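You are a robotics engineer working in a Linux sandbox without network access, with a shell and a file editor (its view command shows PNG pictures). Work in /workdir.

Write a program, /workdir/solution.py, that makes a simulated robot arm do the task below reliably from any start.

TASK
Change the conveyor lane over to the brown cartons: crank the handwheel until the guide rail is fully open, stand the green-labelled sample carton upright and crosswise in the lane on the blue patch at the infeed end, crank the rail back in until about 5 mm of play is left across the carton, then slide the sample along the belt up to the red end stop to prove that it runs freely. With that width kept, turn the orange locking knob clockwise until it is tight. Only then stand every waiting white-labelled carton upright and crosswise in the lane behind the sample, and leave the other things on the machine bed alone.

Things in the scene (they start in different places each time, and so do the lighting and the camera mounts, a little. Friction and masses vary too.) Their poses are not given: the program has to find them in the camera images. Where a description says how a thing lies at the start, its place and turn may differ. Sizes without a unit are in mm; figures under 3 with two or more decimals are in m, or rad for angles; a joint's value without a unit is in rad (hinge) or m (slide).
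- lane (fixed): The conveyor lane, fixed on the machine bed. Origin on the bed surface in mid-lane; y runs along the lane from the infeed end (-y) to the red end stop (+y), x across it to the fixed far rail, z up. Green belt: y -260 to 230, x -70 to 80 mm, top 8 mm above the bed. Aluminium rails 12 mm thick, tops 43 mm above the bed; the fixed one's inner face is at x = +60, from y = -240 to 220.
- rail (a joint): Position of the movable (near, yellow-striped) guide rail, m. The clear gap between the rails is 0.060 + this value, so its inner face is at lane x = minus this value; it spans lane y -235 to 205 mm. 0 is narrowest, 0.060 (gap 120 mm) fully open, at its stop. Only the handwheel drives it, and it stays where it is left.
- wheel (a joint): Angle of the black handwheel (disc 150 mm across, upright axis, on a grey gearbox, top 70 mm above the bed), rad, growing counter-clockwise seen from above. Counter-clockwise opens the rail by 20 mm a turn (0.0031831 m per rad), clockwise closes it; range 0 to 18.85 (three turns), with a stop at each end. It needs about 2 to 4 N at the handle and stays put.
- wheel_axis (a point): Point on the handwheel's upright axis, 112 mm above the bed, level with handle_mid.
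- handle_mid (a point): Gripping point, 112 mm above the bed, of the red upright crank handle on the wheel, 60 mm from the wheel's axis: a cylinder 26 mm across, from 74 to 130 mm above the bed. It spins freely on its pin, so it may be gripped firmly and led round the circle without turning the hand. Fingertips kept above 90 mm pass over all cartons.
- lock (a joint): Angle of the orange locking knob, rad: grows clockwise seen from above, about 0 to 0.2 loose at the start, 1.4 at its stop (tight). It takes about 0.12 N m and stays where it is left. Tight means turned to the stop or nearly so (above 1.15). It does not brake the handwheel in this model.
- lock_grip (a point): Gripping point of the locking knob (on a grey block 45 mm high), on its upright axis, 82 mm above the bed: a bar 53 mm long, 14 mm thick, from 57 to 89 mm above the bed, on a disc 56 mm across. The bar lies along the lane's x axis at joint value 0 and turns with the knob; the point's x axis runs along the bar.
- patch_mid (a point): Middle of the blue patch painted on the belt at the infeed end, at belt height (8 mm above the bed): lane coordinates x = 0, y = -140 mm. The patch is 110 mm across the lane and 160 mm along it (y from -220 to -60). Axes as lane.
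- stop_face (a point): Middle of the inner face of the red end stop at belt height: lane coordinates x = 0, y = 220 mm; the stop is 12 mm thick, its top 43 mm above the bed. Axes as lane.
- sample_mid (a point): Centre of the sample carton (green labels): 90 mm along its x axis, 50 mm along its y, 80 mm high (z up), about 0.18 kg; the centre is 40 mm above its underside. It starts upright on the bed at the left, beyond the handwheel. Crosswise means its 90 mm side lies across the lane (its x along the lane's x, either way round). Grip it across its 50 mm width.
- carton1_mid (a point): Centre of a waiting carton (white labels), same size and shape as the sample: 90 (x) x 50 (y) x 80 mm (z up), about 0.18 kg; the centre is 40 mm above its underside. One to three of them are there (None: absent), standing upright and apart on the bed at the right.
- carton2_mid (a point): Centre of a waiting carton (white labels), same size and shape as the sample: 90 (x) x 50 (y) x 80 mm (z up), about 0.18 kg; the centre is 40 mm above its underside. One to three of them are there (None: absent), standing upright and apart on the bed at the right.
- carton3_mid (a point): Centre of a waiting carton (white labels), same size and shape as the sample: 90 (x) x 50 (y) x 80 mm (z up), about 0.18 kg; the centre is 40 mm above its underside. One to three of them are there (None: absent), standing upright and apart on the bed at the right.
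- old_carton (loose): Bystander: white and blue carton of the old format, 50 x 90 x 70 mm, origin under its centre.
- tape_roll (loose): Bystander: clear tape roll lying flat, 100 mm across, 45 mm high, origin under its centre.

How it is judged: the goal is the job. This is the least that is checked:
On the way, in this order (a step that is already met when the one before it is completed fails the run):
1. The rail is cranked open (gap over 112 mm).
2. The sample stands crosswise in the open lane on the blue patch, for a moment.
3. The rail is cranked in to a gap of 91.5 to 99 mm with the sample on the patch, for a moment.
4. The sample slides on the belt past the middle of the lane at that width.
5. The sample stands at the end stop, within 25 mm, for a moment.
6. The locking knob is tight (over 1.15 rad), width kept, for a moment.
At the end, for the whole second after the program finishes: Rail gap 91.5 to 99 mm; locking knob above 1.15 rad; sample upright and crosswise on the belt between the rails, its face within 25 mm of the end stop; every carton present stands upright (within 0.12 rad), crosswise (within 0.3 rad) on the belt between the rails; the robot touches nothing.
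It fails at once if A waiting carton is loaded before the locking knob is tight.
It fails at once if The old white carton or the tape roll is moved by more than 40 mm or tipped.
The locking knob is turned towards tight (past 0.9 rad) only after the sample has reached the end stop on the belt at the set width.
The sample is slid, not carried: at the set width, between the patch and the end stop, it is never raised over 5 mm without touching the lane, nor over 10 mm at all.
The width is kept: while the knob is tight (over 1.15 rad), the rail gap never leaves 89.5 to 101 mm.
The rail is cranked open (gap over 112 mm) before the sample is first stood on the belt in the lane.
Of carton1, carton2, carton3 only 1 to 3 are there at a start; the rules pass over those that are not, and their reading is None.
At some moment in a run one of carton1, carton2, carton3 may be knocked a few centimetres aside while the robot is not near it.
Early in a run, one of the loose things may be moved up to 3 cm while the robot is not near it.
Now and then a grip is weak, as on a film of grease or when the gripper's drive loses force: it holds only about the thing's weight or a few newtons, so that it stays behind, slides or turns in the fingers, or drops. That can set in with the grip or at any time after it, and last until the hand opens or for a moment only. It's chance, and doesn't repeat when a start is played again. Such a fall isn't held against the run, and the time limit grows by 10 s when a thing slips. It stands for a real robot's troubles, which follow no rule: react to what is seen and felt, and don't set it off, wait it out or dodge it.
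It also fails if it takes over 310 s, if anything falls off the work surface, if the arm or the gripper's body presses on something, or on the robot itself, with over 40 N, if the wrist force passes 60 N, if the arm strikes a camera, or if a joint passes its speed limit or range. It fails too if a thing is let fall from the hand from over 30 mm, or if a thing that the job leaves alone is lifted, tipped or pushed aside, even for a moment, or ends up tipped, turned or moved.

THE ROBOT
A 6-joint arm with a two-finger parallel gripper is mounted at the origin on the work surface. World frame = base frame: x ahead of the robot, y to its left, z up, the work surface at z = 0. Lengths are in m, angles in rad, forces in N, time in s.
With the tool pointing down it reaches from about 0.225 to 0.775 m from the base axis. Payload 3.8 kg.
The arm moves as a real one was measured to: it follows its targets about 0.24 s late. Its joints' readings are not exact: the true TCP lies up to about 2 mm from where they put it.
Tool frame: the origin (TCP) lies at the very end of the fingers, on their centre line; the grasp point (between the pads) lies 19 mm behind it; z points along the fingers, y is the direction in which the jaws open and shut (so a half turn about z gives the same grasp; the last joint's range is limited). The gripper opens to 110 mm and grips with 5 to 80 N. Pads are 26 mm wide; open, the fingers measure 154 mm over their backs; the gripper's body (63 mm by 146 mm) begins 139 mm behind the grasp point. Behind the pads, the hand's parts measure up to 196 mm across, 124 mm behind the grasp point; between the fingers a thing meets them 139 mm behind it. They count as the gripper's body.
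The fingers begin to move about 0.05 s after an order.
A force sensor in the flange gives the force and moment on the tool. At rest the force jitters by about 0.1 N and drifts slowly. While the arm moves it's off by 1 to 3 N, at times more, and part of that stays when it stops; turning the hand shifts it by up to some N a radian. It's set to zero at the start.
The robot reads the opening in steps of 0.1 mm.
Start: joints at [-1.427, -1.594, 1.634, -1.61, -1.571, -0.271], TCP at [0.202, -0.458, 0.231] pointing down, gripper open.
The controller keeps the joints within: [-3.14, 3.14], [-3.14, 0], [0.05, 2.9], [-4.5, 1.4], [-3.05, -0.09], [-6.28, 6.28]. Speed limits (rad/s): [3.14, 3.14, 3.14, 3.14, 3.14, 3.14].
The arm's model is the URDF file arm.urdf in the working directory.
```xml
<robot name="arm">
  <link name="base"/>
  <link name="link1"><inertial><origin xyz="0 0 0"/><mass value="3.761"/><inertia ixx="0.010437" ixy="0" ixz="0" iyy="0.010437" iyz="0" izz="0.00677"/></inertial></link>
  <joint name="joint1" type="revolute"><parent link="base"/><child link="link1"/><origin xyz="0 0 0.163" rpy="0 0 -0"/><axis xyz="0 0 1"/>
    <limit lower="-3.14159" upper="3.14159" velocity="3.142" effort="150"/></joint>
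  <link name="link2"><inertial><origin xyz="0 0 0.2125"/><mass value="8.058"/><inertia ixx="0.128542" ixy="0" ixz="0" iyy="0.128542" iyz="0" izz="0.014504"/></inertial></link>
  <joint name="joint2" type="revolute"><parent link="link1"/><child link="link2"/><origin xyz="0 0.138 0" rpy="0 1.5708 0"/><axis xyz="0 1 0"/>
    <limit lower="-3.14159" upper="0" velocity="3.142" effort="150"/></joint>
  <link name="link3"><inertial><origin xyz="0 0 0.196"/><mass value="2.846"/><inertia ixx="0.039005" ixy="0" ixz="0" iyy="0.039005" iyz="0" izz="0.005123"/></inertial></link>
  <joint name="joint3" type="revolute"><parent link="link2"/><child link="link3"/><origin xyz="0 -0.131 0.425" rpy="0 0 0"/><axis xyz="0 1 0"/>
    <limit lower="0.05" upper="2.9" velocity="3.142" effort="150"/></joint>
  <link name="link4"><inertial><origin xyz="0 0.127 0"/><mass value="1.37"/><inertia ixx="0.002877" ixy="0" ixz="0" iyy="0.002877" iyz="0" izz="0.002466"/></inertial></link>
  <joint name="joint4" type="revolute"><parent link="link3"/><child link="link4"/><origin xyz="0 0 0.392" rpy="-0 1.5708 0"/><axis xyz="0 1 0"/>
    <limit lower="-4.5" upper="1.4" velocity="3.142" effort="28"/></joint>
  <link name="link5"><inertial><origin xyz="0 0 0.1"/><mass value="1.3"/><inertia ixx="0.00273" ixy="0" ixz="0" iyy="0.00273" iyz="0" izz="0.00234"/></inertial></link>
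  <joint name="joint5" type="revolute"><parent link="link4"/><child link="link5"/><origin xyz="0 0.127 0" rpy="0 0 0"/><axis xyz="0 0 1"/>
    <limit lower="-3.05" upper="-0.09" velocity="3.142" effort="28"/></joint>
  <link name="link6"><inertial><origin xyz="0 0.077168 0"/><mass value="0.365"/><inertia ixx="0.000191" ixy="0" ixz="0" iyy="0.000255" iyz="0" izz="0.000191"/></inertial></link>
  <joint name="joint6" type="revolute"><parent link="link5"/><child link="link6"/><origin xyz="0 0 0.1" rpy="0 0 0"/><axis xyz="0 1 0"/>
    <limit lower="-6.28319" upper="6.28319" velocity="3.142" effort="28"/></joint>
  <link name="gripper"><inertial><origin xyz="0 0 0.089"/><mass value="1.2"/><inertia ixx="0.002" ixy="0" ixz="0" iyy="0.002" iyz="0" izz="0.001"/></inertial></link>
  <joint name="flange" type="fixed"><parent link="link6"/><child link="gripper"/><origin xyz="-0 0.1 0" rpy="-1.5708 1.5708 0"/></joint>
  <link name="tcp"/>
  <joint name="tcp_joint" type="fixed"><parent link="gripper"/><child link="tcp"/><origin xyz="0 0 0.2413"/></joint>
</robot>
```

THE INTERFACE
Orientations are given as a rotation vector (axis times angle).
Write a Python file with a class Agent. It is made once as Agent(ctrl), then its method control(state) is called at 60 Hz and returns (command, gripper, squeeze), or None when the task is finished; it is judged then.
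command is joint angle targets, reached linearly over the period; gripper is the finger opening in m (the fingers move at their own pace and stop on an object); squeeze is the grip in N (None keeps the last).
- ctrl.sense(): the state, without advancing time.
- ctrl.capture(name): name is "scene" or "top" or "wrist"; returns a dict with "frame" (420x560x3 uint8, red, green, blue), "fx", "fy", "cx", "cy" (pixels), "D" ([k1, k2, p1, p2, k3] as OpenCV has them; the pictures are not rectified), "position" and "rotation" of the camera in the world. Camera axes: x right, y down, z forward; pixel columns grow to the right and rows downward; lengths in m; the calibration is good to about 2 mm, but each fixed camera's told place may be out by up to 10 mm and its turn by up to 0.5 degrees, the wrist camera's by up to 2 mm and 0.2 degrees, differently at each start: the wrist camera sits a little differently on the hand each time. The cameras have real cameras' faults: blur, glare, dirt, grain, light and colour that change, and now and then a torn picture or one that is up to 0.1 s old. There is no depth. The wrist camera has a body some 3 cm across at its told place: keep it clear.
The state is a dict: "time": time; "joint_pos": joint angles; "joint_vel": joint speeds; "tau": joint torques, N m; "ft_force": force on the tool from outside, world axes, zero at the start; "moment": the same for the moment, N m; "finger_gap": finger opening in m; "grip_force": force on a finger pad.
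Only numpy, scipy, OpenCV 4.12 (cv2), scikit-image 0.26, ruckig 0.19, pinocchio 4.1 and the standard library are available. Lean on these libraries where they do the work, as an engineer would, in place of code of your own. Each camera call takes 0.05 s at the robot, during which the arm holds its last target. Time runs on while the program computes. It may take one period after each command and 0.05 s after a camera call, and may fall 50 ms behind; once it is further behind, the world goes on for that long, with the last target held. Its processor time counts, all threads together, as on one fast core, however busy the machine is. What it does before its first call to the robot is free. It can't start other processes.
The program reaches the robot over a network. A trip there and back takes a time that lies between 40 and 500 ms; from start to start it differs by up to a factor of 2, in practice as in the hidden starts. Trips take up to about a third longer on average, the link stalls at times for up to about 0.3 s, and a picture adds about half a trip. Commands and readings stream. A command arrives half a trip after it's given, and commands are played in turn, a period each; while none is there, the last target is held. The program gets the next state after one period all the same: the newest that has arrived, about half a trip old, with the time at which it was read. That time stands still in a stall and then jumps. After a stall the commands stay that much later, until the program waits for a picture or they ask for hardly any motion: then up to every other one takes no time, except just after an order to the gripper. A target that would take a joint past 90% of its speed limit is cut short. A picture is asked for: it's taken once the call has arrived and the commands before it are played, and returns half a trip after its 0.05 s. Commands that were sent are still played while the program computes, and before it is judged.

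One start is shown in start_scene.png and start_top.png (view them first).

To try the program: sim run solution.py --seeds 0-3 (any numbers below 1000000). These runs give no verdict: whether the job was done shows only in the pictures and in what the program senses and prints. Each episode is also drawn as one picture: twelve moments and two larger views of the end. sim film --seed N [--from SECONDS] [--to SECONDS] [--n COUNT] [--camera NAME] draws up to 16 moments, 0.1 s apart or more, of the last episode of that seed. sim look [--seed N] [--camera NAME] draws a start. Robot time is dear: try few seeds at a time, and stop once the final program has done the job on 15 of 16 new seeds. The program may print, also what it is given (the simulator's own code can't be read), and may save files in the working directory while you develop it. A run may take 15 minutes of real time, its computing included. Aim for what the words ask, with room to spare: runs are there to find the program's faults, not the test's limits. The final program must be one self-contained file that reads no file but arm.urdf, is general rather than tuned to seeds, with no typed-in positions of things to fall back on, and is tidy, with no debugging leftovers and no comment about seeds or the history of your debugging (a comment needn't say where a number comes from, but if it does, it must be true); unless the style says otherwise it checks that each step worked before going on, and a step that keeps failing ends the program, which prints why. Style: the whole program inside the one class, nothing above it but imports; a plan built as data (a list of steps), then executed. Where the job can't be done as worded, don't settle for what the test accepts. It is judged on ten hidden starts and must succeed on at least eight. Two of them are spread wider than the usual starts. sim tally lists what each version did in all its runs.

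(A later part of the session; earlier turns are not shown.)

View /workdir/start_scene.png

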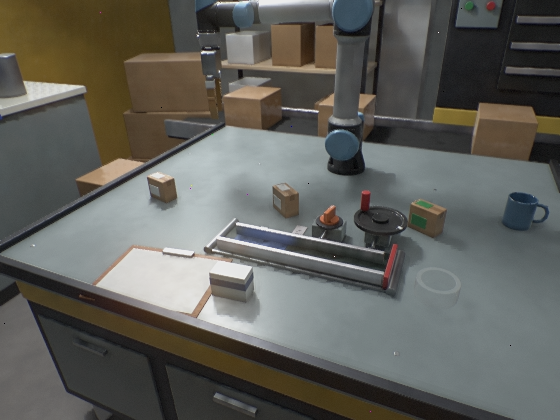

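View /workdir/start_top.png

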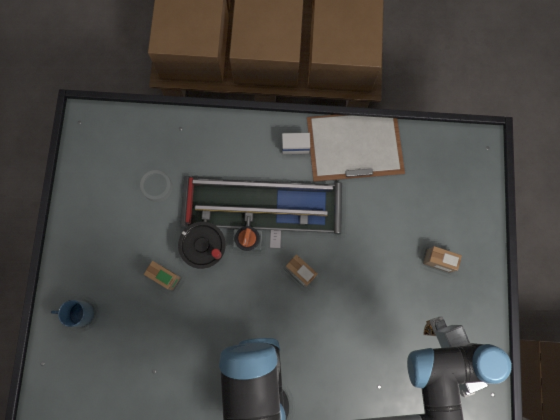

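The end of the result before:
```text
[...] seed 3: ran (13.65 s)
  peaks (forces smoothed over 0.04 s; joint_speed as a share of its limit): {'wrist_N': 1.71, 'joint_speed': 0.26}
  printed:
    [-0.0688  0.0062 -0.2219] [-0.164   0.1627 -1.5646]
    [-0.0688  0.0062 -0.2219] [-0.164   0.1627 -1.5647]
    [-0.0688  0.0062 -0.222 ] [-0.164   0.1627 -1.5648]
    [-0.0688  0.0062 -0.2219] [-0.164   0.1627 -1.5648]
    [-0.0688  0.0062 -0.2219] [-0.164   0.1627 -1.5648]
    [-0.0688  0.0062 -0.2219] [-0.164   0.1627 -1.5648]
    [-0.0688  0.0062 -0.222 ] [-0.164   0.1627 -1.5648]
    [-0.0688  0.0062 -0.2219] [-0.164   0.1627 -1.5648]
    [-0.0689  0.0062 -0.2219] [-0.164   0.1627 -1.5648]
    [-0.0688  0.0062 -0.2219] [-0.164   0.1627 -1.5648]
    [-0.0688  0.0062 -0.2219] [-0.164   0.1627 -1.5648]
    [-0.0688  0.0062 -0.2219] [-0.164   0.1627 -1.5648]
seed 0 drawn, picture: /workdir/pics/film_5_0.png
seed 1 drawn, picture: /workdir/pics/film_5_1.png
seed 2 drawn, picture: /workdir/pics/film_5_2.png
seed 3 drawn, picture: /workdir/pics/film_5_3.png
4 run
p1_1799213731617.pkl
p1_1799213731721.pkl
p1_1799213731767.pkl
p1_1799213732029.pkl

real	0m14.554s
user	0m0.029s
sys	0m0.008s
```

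```bash
cd /workdir; python -c "
import cv2,numpy as np,pickle,glob
rows=[]
for f in sorted(glob.glob('data/p1*')):
    sh,log=pickle.load(open(f,'rb'))
    rows.append([c['frame'][...,::-1] for c in sh[2::2]])
    print(sh[0]['position'],sh[0]['rotation'])
for k in (0,1):
  cv2.imwrite(f'm{k}.png',np.vstack([np.hstack(r[i:i+3]) for r in rows[2*k:2*k+2] for i in (0,3)]))"
```

View /workdir/m0.png

View /workdir/m1.png

```text
[ 0.27279179 -0.01431718  1.70189512] [-2.08931228  2.13875715 -0.21572914]
[ 0.27783891 -0.00374155  1.72962344] [-2.14811529  2.09879993 -0.19508862]
[ 0.24944979 -0.00255337  1.72043088] [-2.07038854  2.14592453 -0.21255545]
[0.26422313 0.01200821 1.73177896] [-2.03573261  2.19227335 -0.23127173]
```

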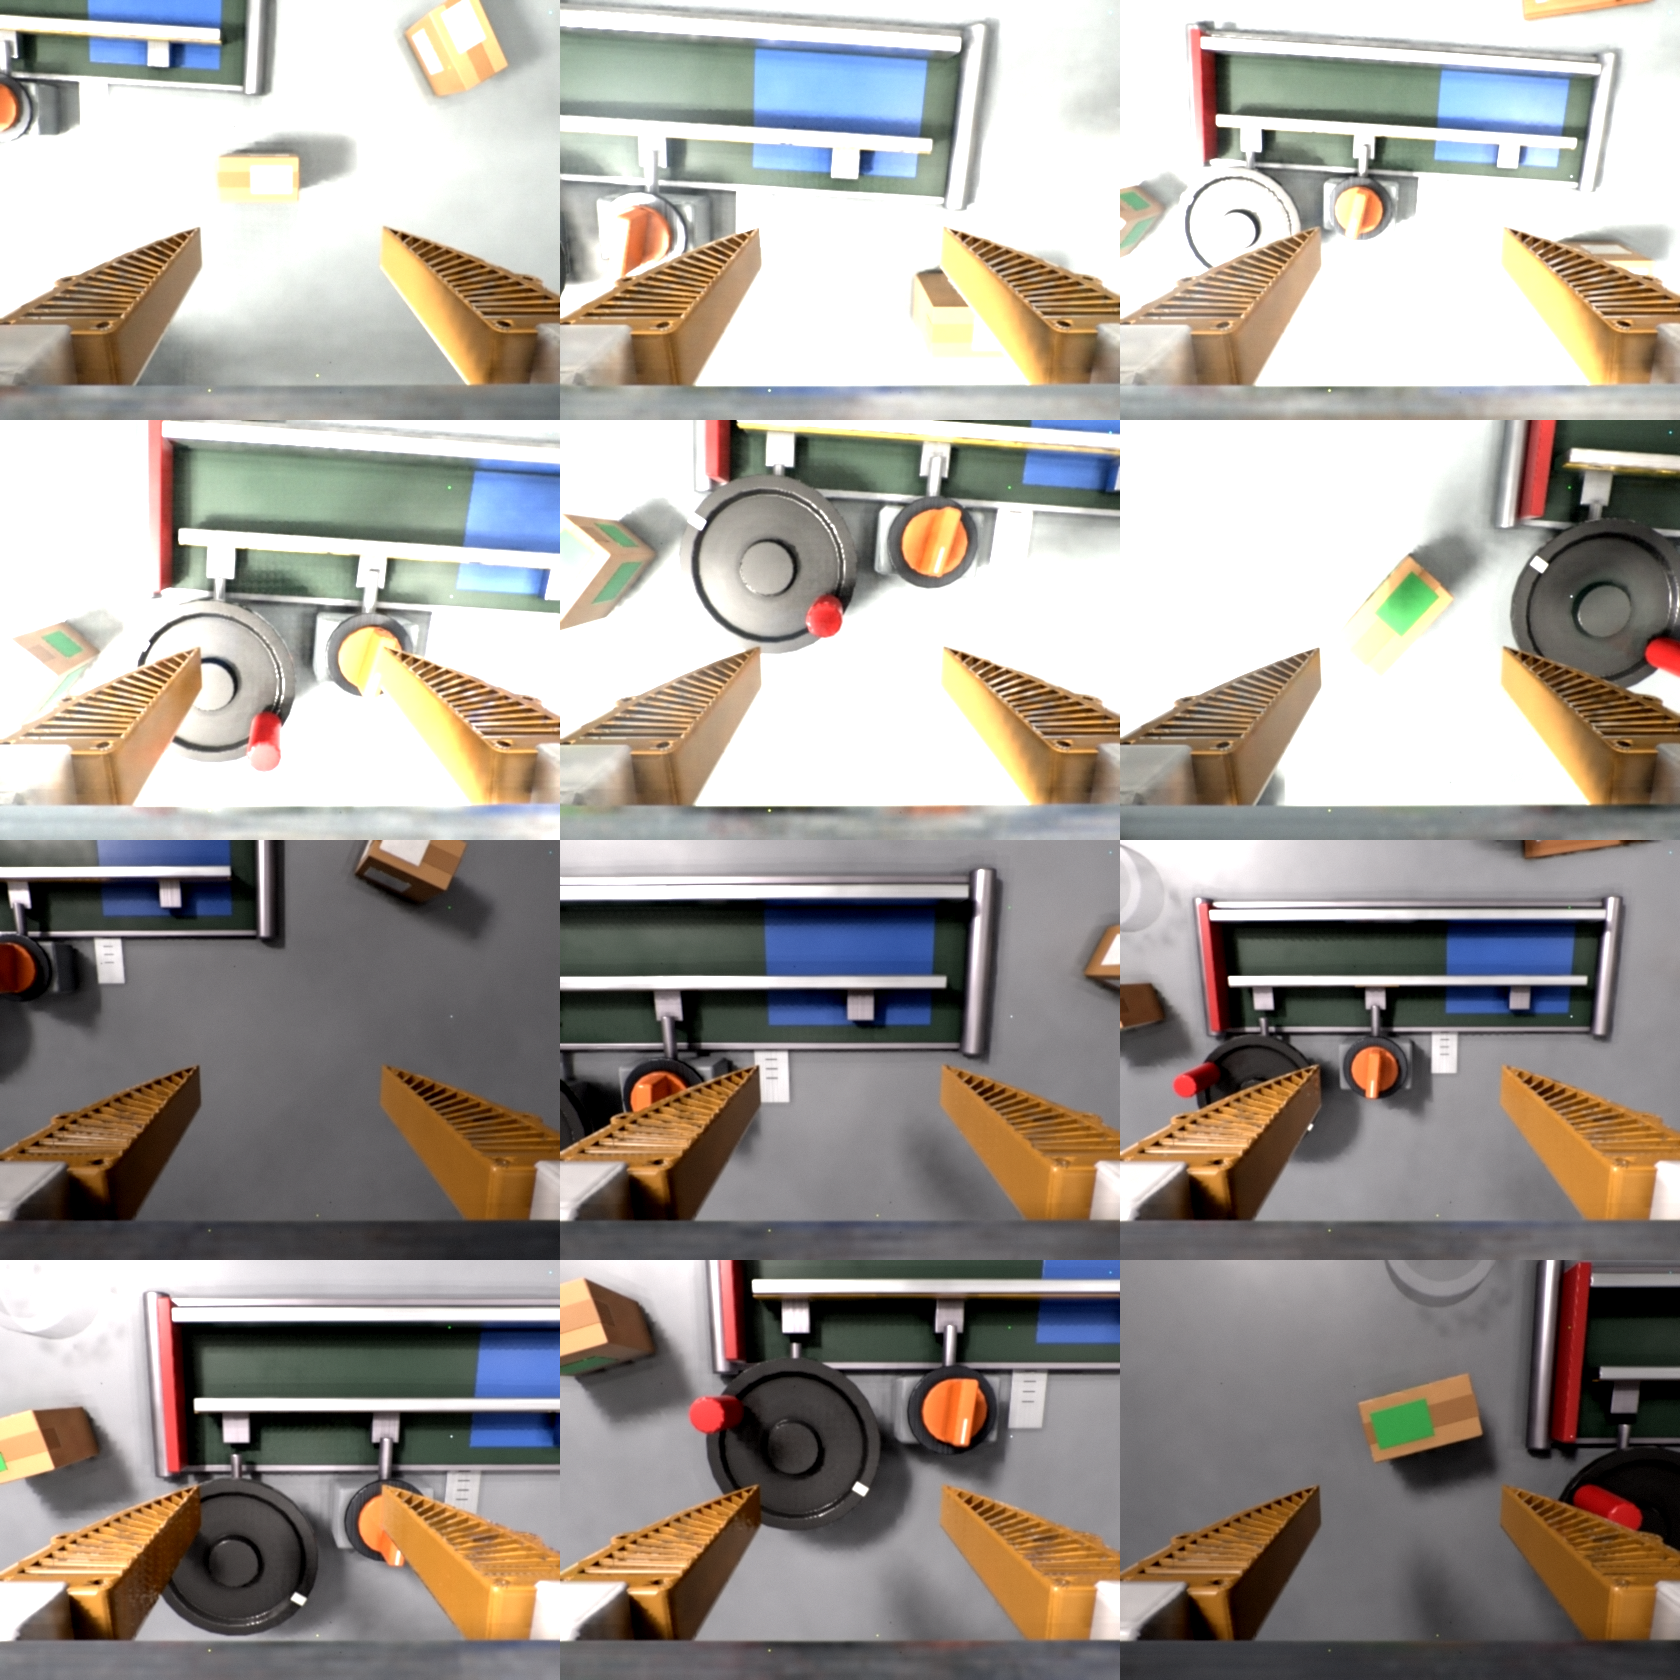

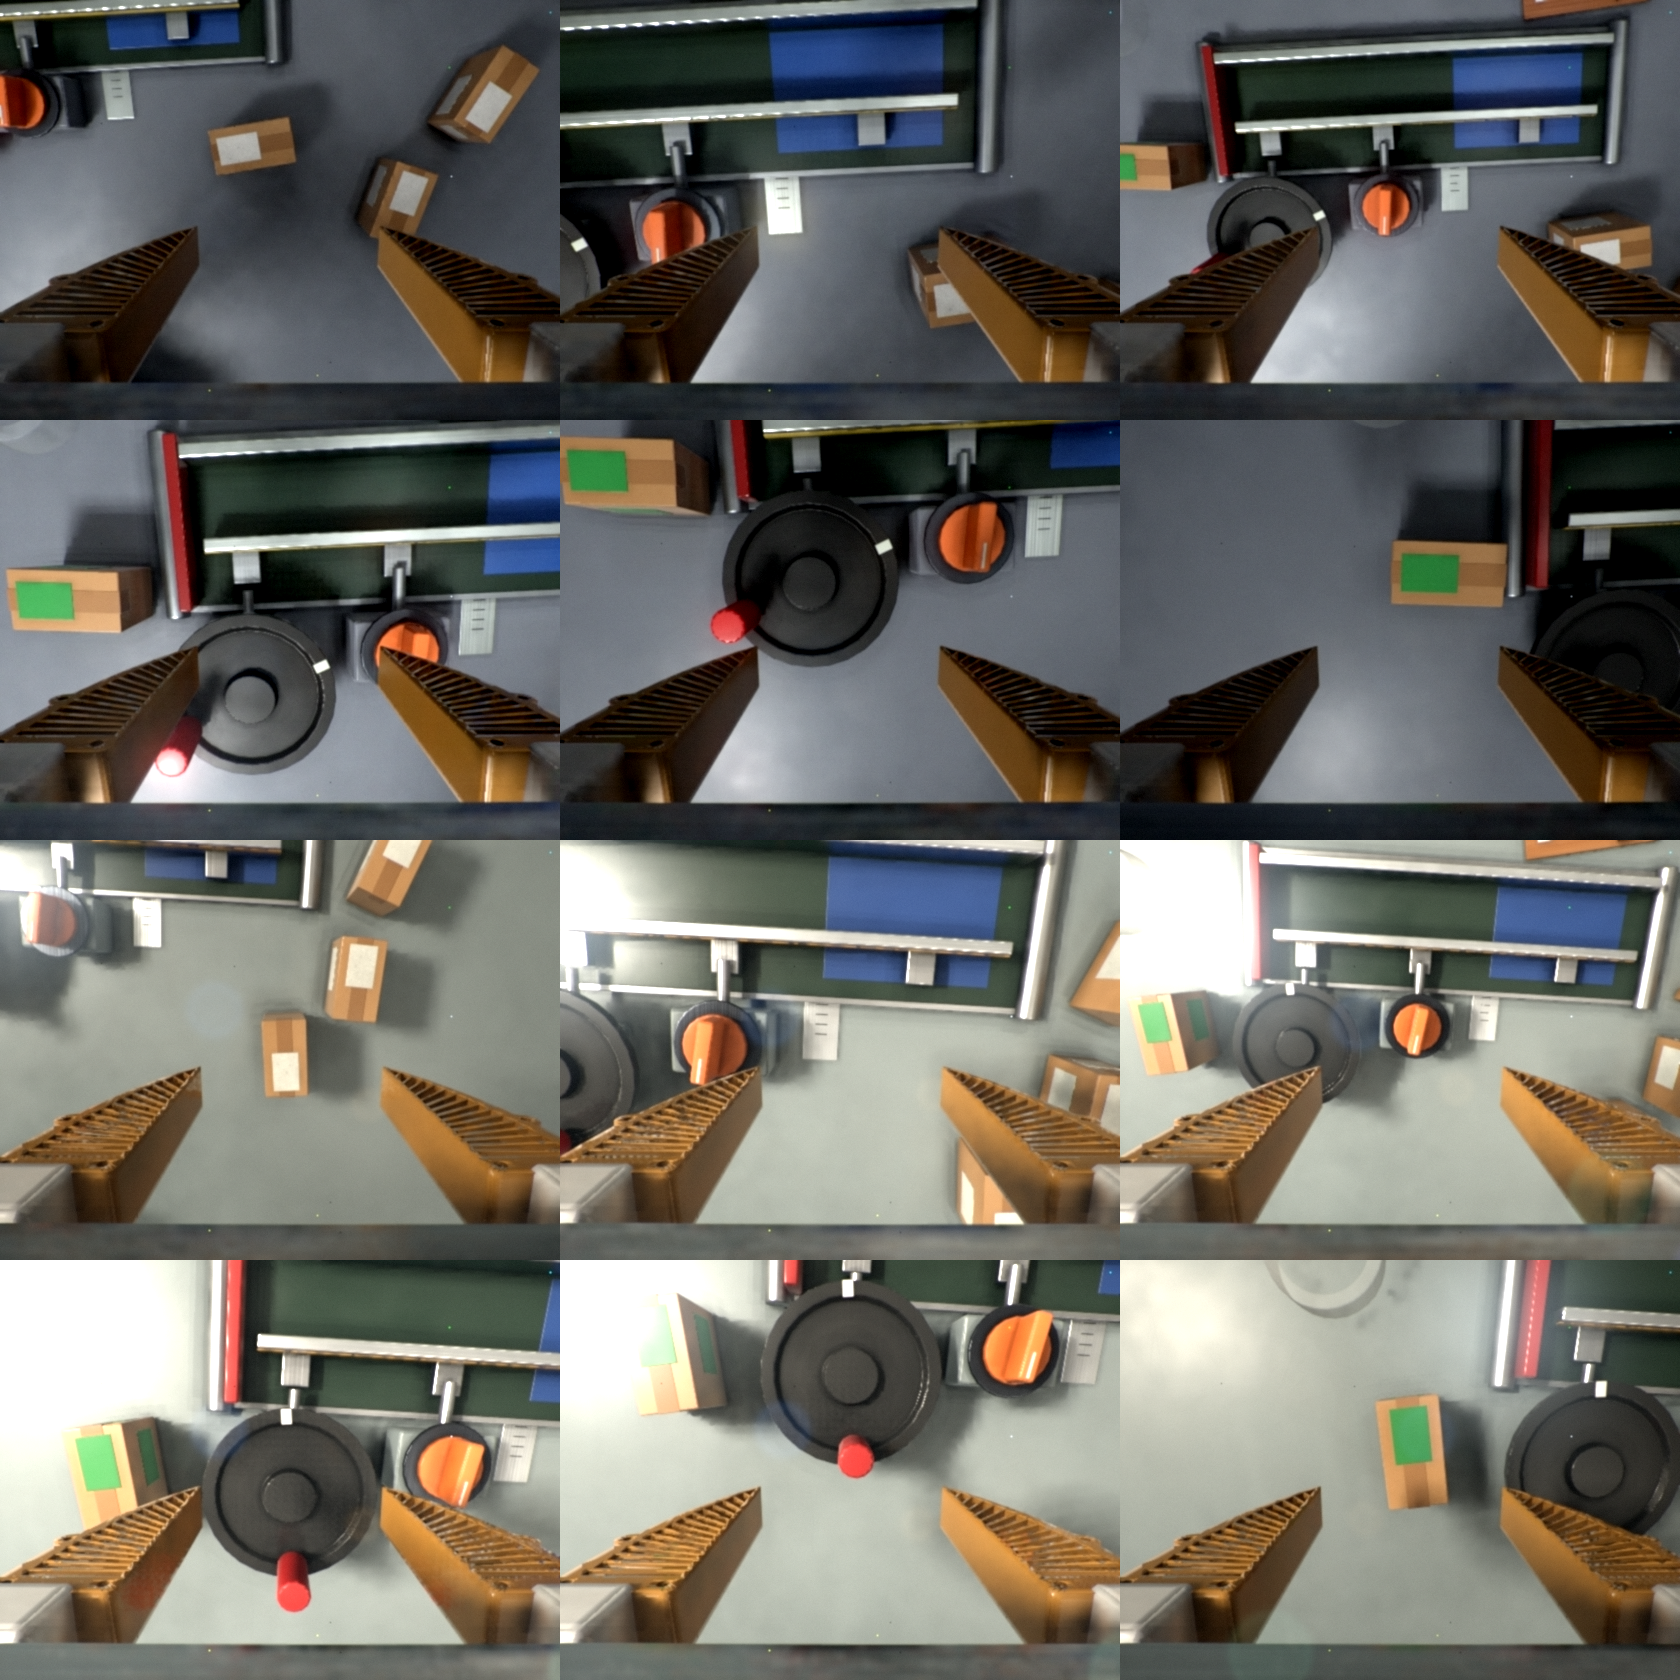

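```bash
cd /workdir; python -c "
import cv2,numpy as np,pickle,glob
A=[];B=[]
for f in sorted(glob.glob('data/p1*')):
    sh,log=pickle.load(open(f,'rb'))
    A.append(cv2.resize(sh[4]['frame'][0:210,170:450,::-1],None,fx=3,fy=3,interpolation=cv2.INTER_CUBIC))
    B.append(cv2.resize(sh[10]['frame'][20:250,120:500,::-1],None,fx=2.4,fy=2.4,interpolation=cv2.INTER_CUBIC))
for n,X in (('m0',A),('m1',B)): cv2.imwrite(n+'.png',np.vstack([np.hstack(X[:2]),np.hstack(X[2:])]))
import matplotlib; print(matplotlib.__version__)"
```

View /workdir/m0.png

View /workdir/m1.png

```text
Traceback (most recent call last):
  File "<string>", line 9, in <module>
    import matplotlib; print(matplotlib.__version__)
    ^^^^^^^^^^^^^^^^^
ModuleNotFoundError: No module named 'matplotlib'
```

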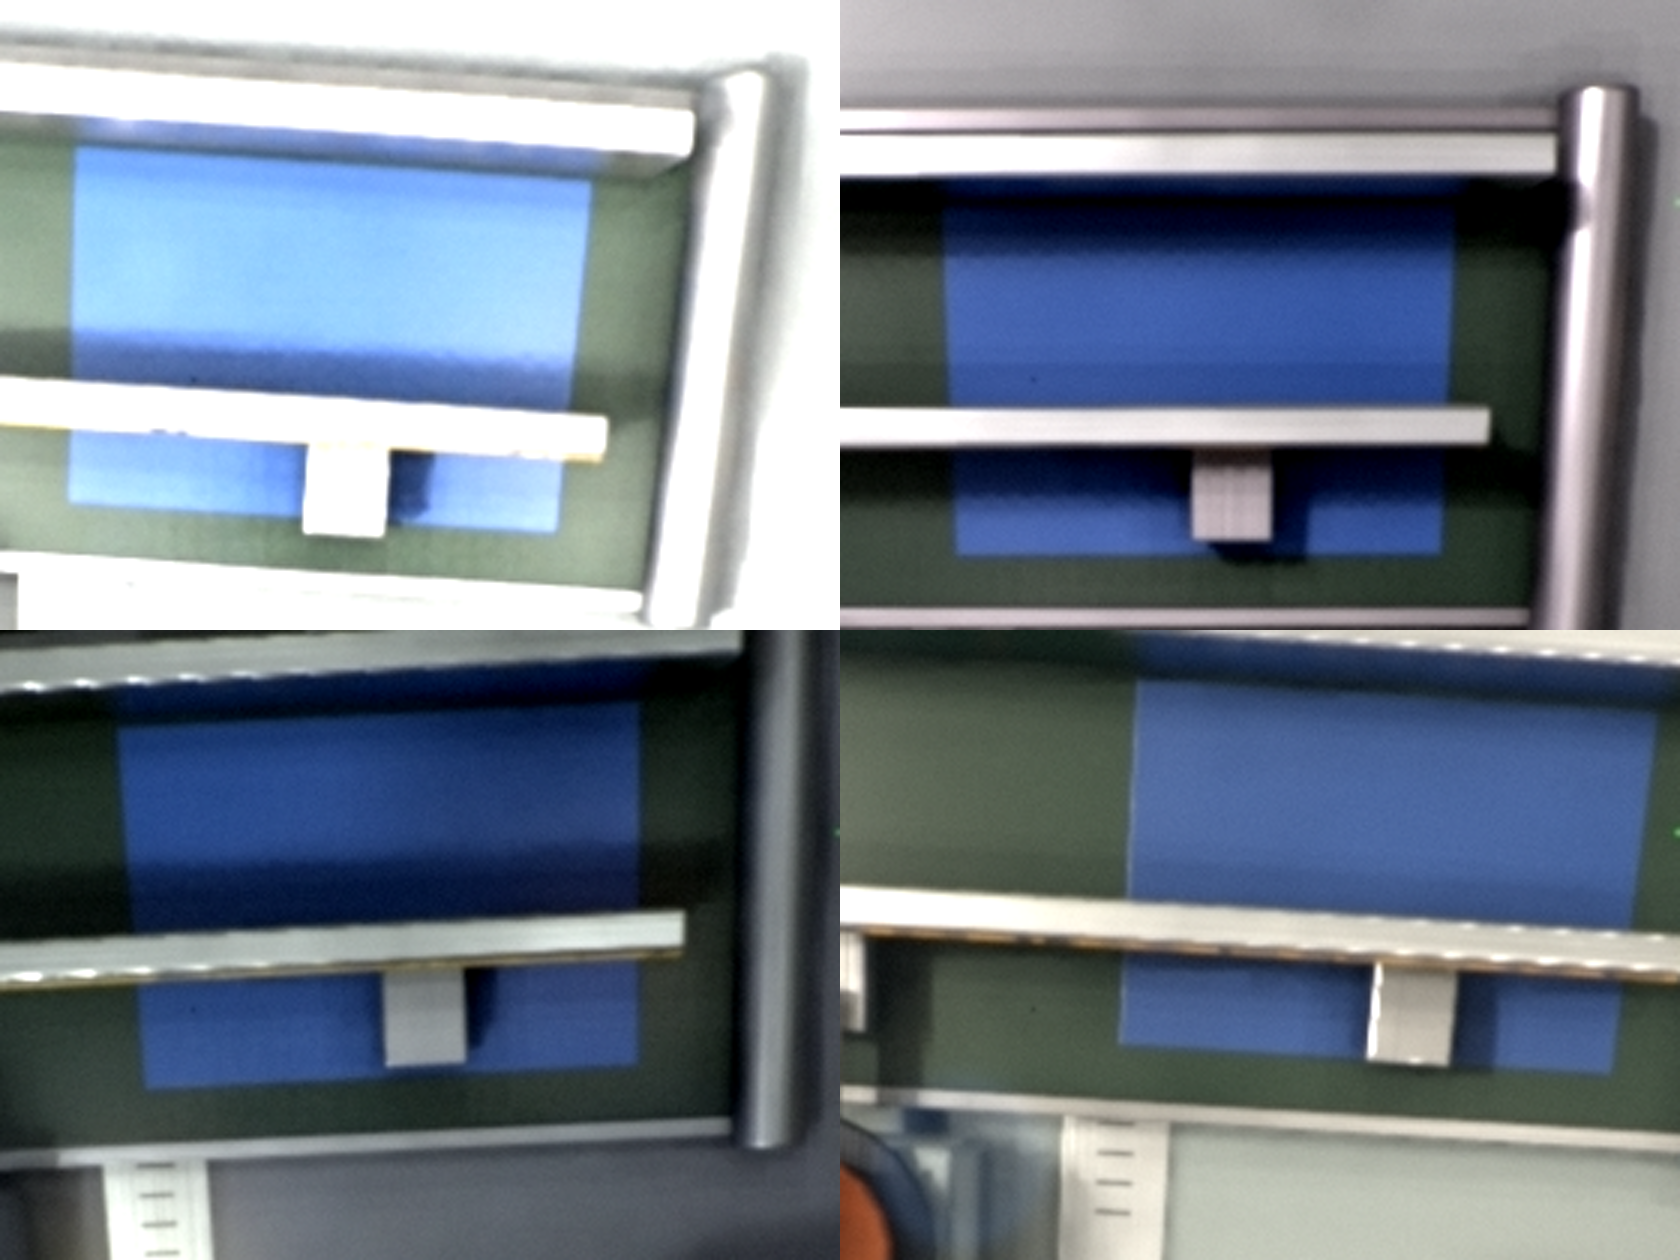

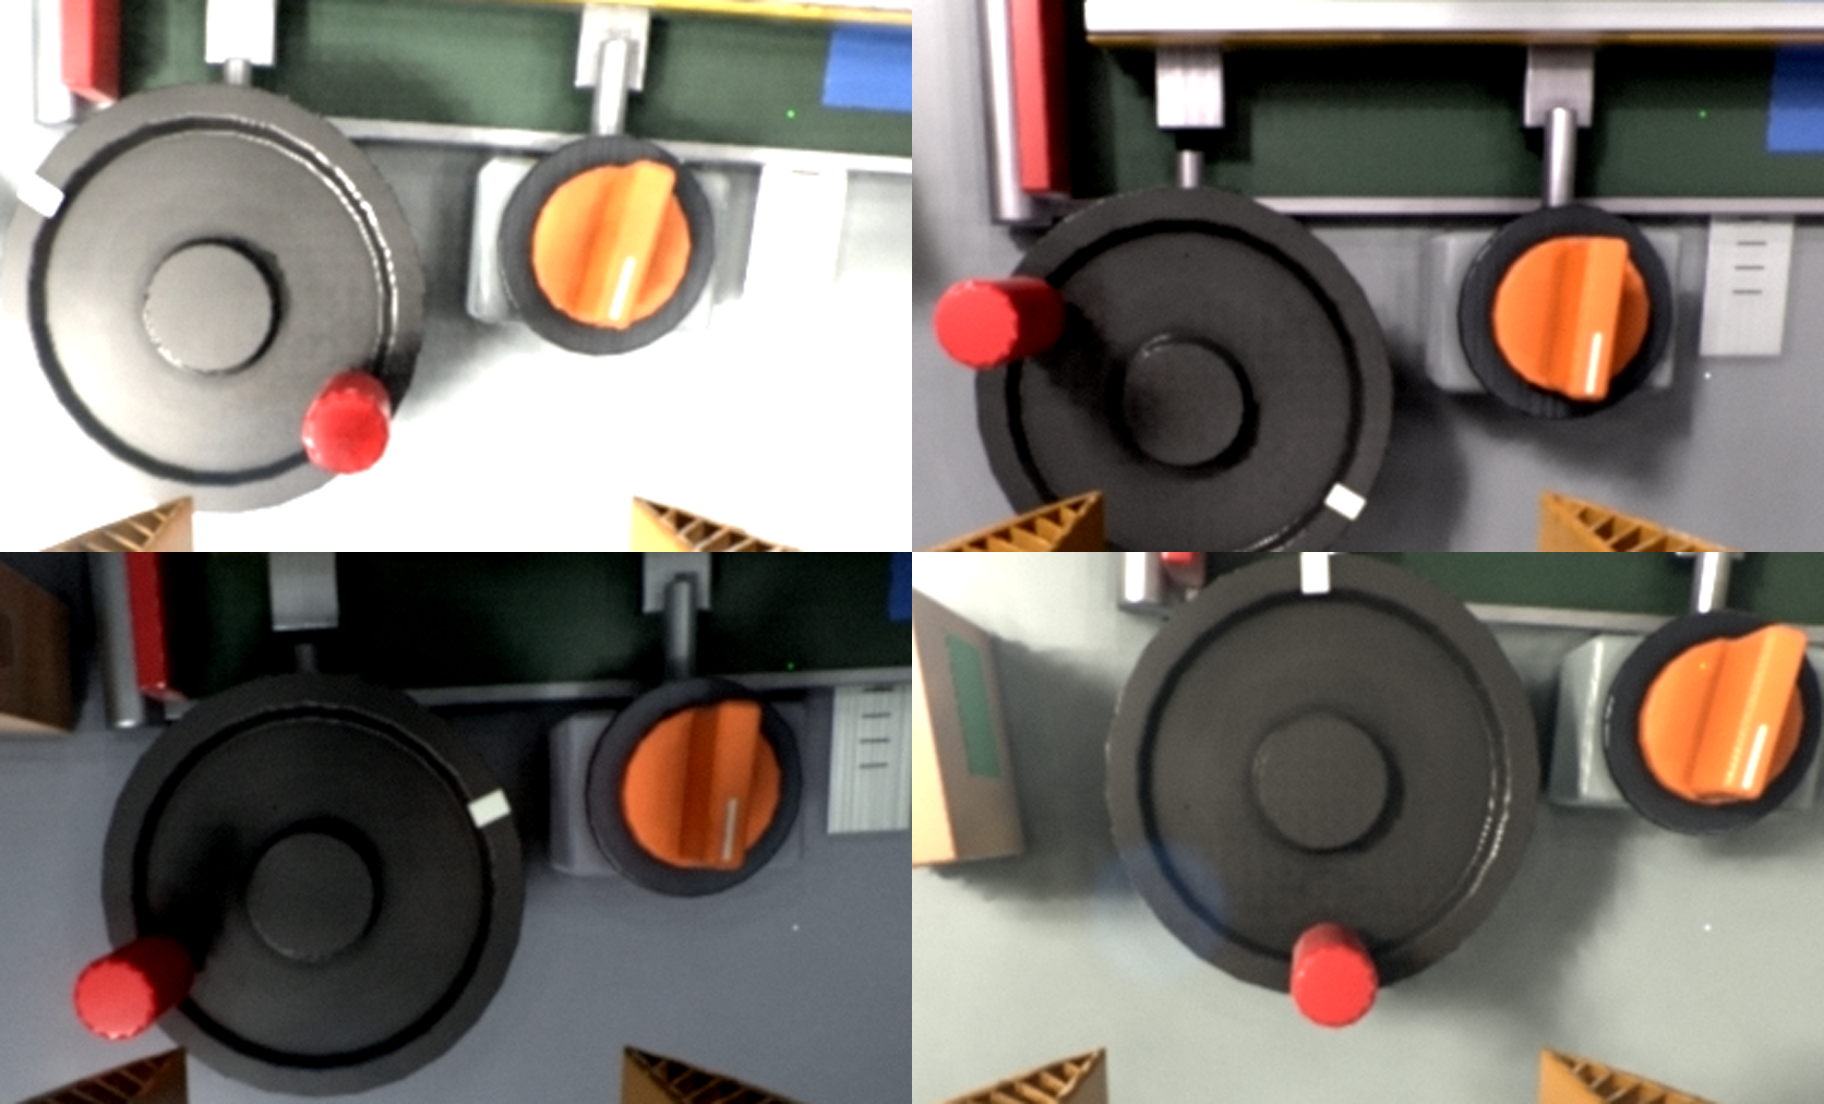

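```bash
cd /workdir; cat > dev/lag.py <<'E'
import numpy as np,pickle,glob
from scipy import optimize,signal
np.set_printoptions(precision=4,suppress=True,linewidth=160)
for f in sorted(glob.glob('data/p1*')):
    sh,log=pickle.load(open(f,'rb'))
    t=np.array([l[0]['time'] for l in log]); q=np.array([l[0]['joint_pos'] for l in log]); c=np.array([l[2] for l in log]); F=np.array([l[0]['ft_force'] for l in log]);M=np.array([l[0]['moment'] for l in log])
    dt=np.diff(t); print('dt',np.unique(dt.round(3),return_counts=True))
    n=int(np.argmax(dt[20:]>.2))+20
    def res(x):
        k=np.arange(n); u=np.interp(k-x[0]*60,k,c[:n,0])-c[0,0]
        y=signal.lsim(([1],[x[1]*x[2],x[1]+x[2],1]),u,k/60)[1]+c[0,0]
        return (y-q[:n,0])[5:]
    r=optimize.least_squares(res,[.15,.08,.03],bounds=(1e-4,1)); print(n,r.x,np.std(r.fun), 'final err',q[n]-c[n-1])
    print(np.c_[F,M][::60])
E
python dev/lag.py
```

```text
dt (array([0.   , 0.008, 0.017, 0.075, 0.258, 0.275, 0.283]), array([  3,   1, 595,   1,   1,   1,   4]))
119 [0.1022 0.1209 0.0659] 2.9094002846208623e-05 final err [-0.0004 -0.0001  0.0002 -0.0001 -0.      0.0002]
[[  0.       0.       0.      -0.0001  -0.001    0.0006]
 [ -8.5488  -0.0213  -0.3703  -0.0452   0.24    -0.0412]
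 [-11.6864  -4.401   -0.5934  -0.1627   0.3947  -0.0973]
 [ -9.5058  -3.0957  -2.0162   0.0327   0.2066  -0.0977]
 [-11.7858  -6.4264  -0.9884  -0.3426   0.3846  -0.1039]
 [-11.0137  -4.7765   0.2672  -0.1438   0.3786  -0.0932]
 [-11.1259  -4.7449   0.6386  -0.0881   0.3688  -0.0894]
 [-10.872   -4.5603   0.102   -0.158    0.3279  -0.0736]
 [-11.0432  -4.9743   0.0359  -0.1541   0.3997  -0.0909]
 [-11.2073  -6.6138   0.1766  -0.3334   0.3723  -0.0959]
 [-11.2398  -4.4266  -0.0196  -0.1582   0.3764  -0.0965]]
dt (array([0.   , 0.008, 0.017, 0.025, 0.092, 0.292, 0.325, 0.333, 0.342]), array([  4,  15, 569,  14,   1,   1,   2,   2,   1]))
119 [0.1219 0.1236 0.0607] 0.0007096975137492559 final err [-0.0004 -0.0001  0.0002 -0.0001 -0.      0.0002]
[[ 0.      0.      0.     -0.0093  0.0015  0.0071]
 [-1.8953  0.5388 -0.8059 -0.0029  0.0234  0.0111]
 [-2.7251 -0.0545 -0.7256  0.0039  0.0175  0.0065]
 [-1.8587  1.4776 -0.4405  0.1953 -0.1362 -0.0095]
 [-3.1252 -0.3376 -1.7554 -0.1587  0.0343  0.007 ]
 [-2.8667  0.4922 -0.5138  0.0084  0.0188 -0.0039]
 [-2.167   1.2316 -0.8707  0.0812 -0.0052 -0.0055]
 [-2.0086  0.0067 -0.3795  0.0013  0.0002  0.0012]
 [-2.3229 -0.1891 -0.1605  0.0124  0.0412  0.0008]
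 [-1.2152  0.1891 -1.5161 -0.1746  0.0241  0.0089]
 [-2.4787  0.002  -0.7052  0.0053  0.0042 -0.0076]]
dt (array([0.008, 0.017, 0.025, 0.325, 0.358, 0.367]), array([133, 331, 134,   1,   4,   1]))
119 [0.1388 0.1234 0.0571] 0.0015729291883956266 final err [-0.0005 -0.0001  0.0003 -0.0002 -0.      0.0003]
[[ 0.      0.      0.      0.0118  0.0079  0.0044]
 [ 1.7478  4.3354  2.0087  0.0175 -0.0193 -0.0747]
 [ 2.6622  7.8779 -0.1259  0.0252 -0.0136 -0.1362]
 [ 4.756   8.4397 -2.7438  0.2211 -0.1803 -0.1481]
 [ 2.1383  6.0407 -0.4098 -0.109  -0.0307 -0.1307]
 [ 1.8073  7.511  -0.1143  0.0512 -0.0065 -0.1231]
 [ 1.4397  7.4521 -0.0012  0.0977 -0.0397 -0.1247]
 [ 2.989   7.5324  0.1946  0.0301 -0.0232 -0.1283]
 [ 3.3088  7.9245 -0.0634  0.0379  0.0061 -0.1383]
 [ 1.0671  5.6601  0.5644 -0.1307 -0.0135 -0.1282]
 [ 3.0911  7.1178 -0.1054  0.0232 -0.0339 -0.1336]]
dt (array([0.008, 0.017, 0.025, 0.342, 0.375, 0.383, 0.4  ]), array([ 51, 486,  53,   1,   1,   3,   1]))
119 [0.1303 0.1084 0.0846] 0.001158867489125764 final err [-0.0005 -0.0001  0.0003 -0.0002  0.      0.0003]
[[ 0.      0.      0.     -0.0002  0.0017  0.0013]
 [-0.281  -0.2488 -1.3724 -0.0085 -0.0044  0.0302]
 [-0.8561  2.8624 -0.0665 -0.0177 -0.0219  0.0101]
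 [ 0.2419  2.9657  0.1593  0.1804 -0.1675 -0.0069]
 [-0.5915  1.7742 -1.2676 -0.1652 -0.0068  0.003 ]
 [-0.4781  2.3768  0.3546 -0.0308  0.0061  0.0192]
 [-0.9385  0.8436 -0.6107  0.0375 -0.0179  0.0089]
 [ 0.1314  2.0643  0.3555 -0.0114 -0.0156  0.0124]
 [-0.2879  2.787  -0.5214 -0.0147  0.0229  0.0095]
 [-0.441   1.6599  0.0764 -0.1301  0.0014  0.0168]]
```

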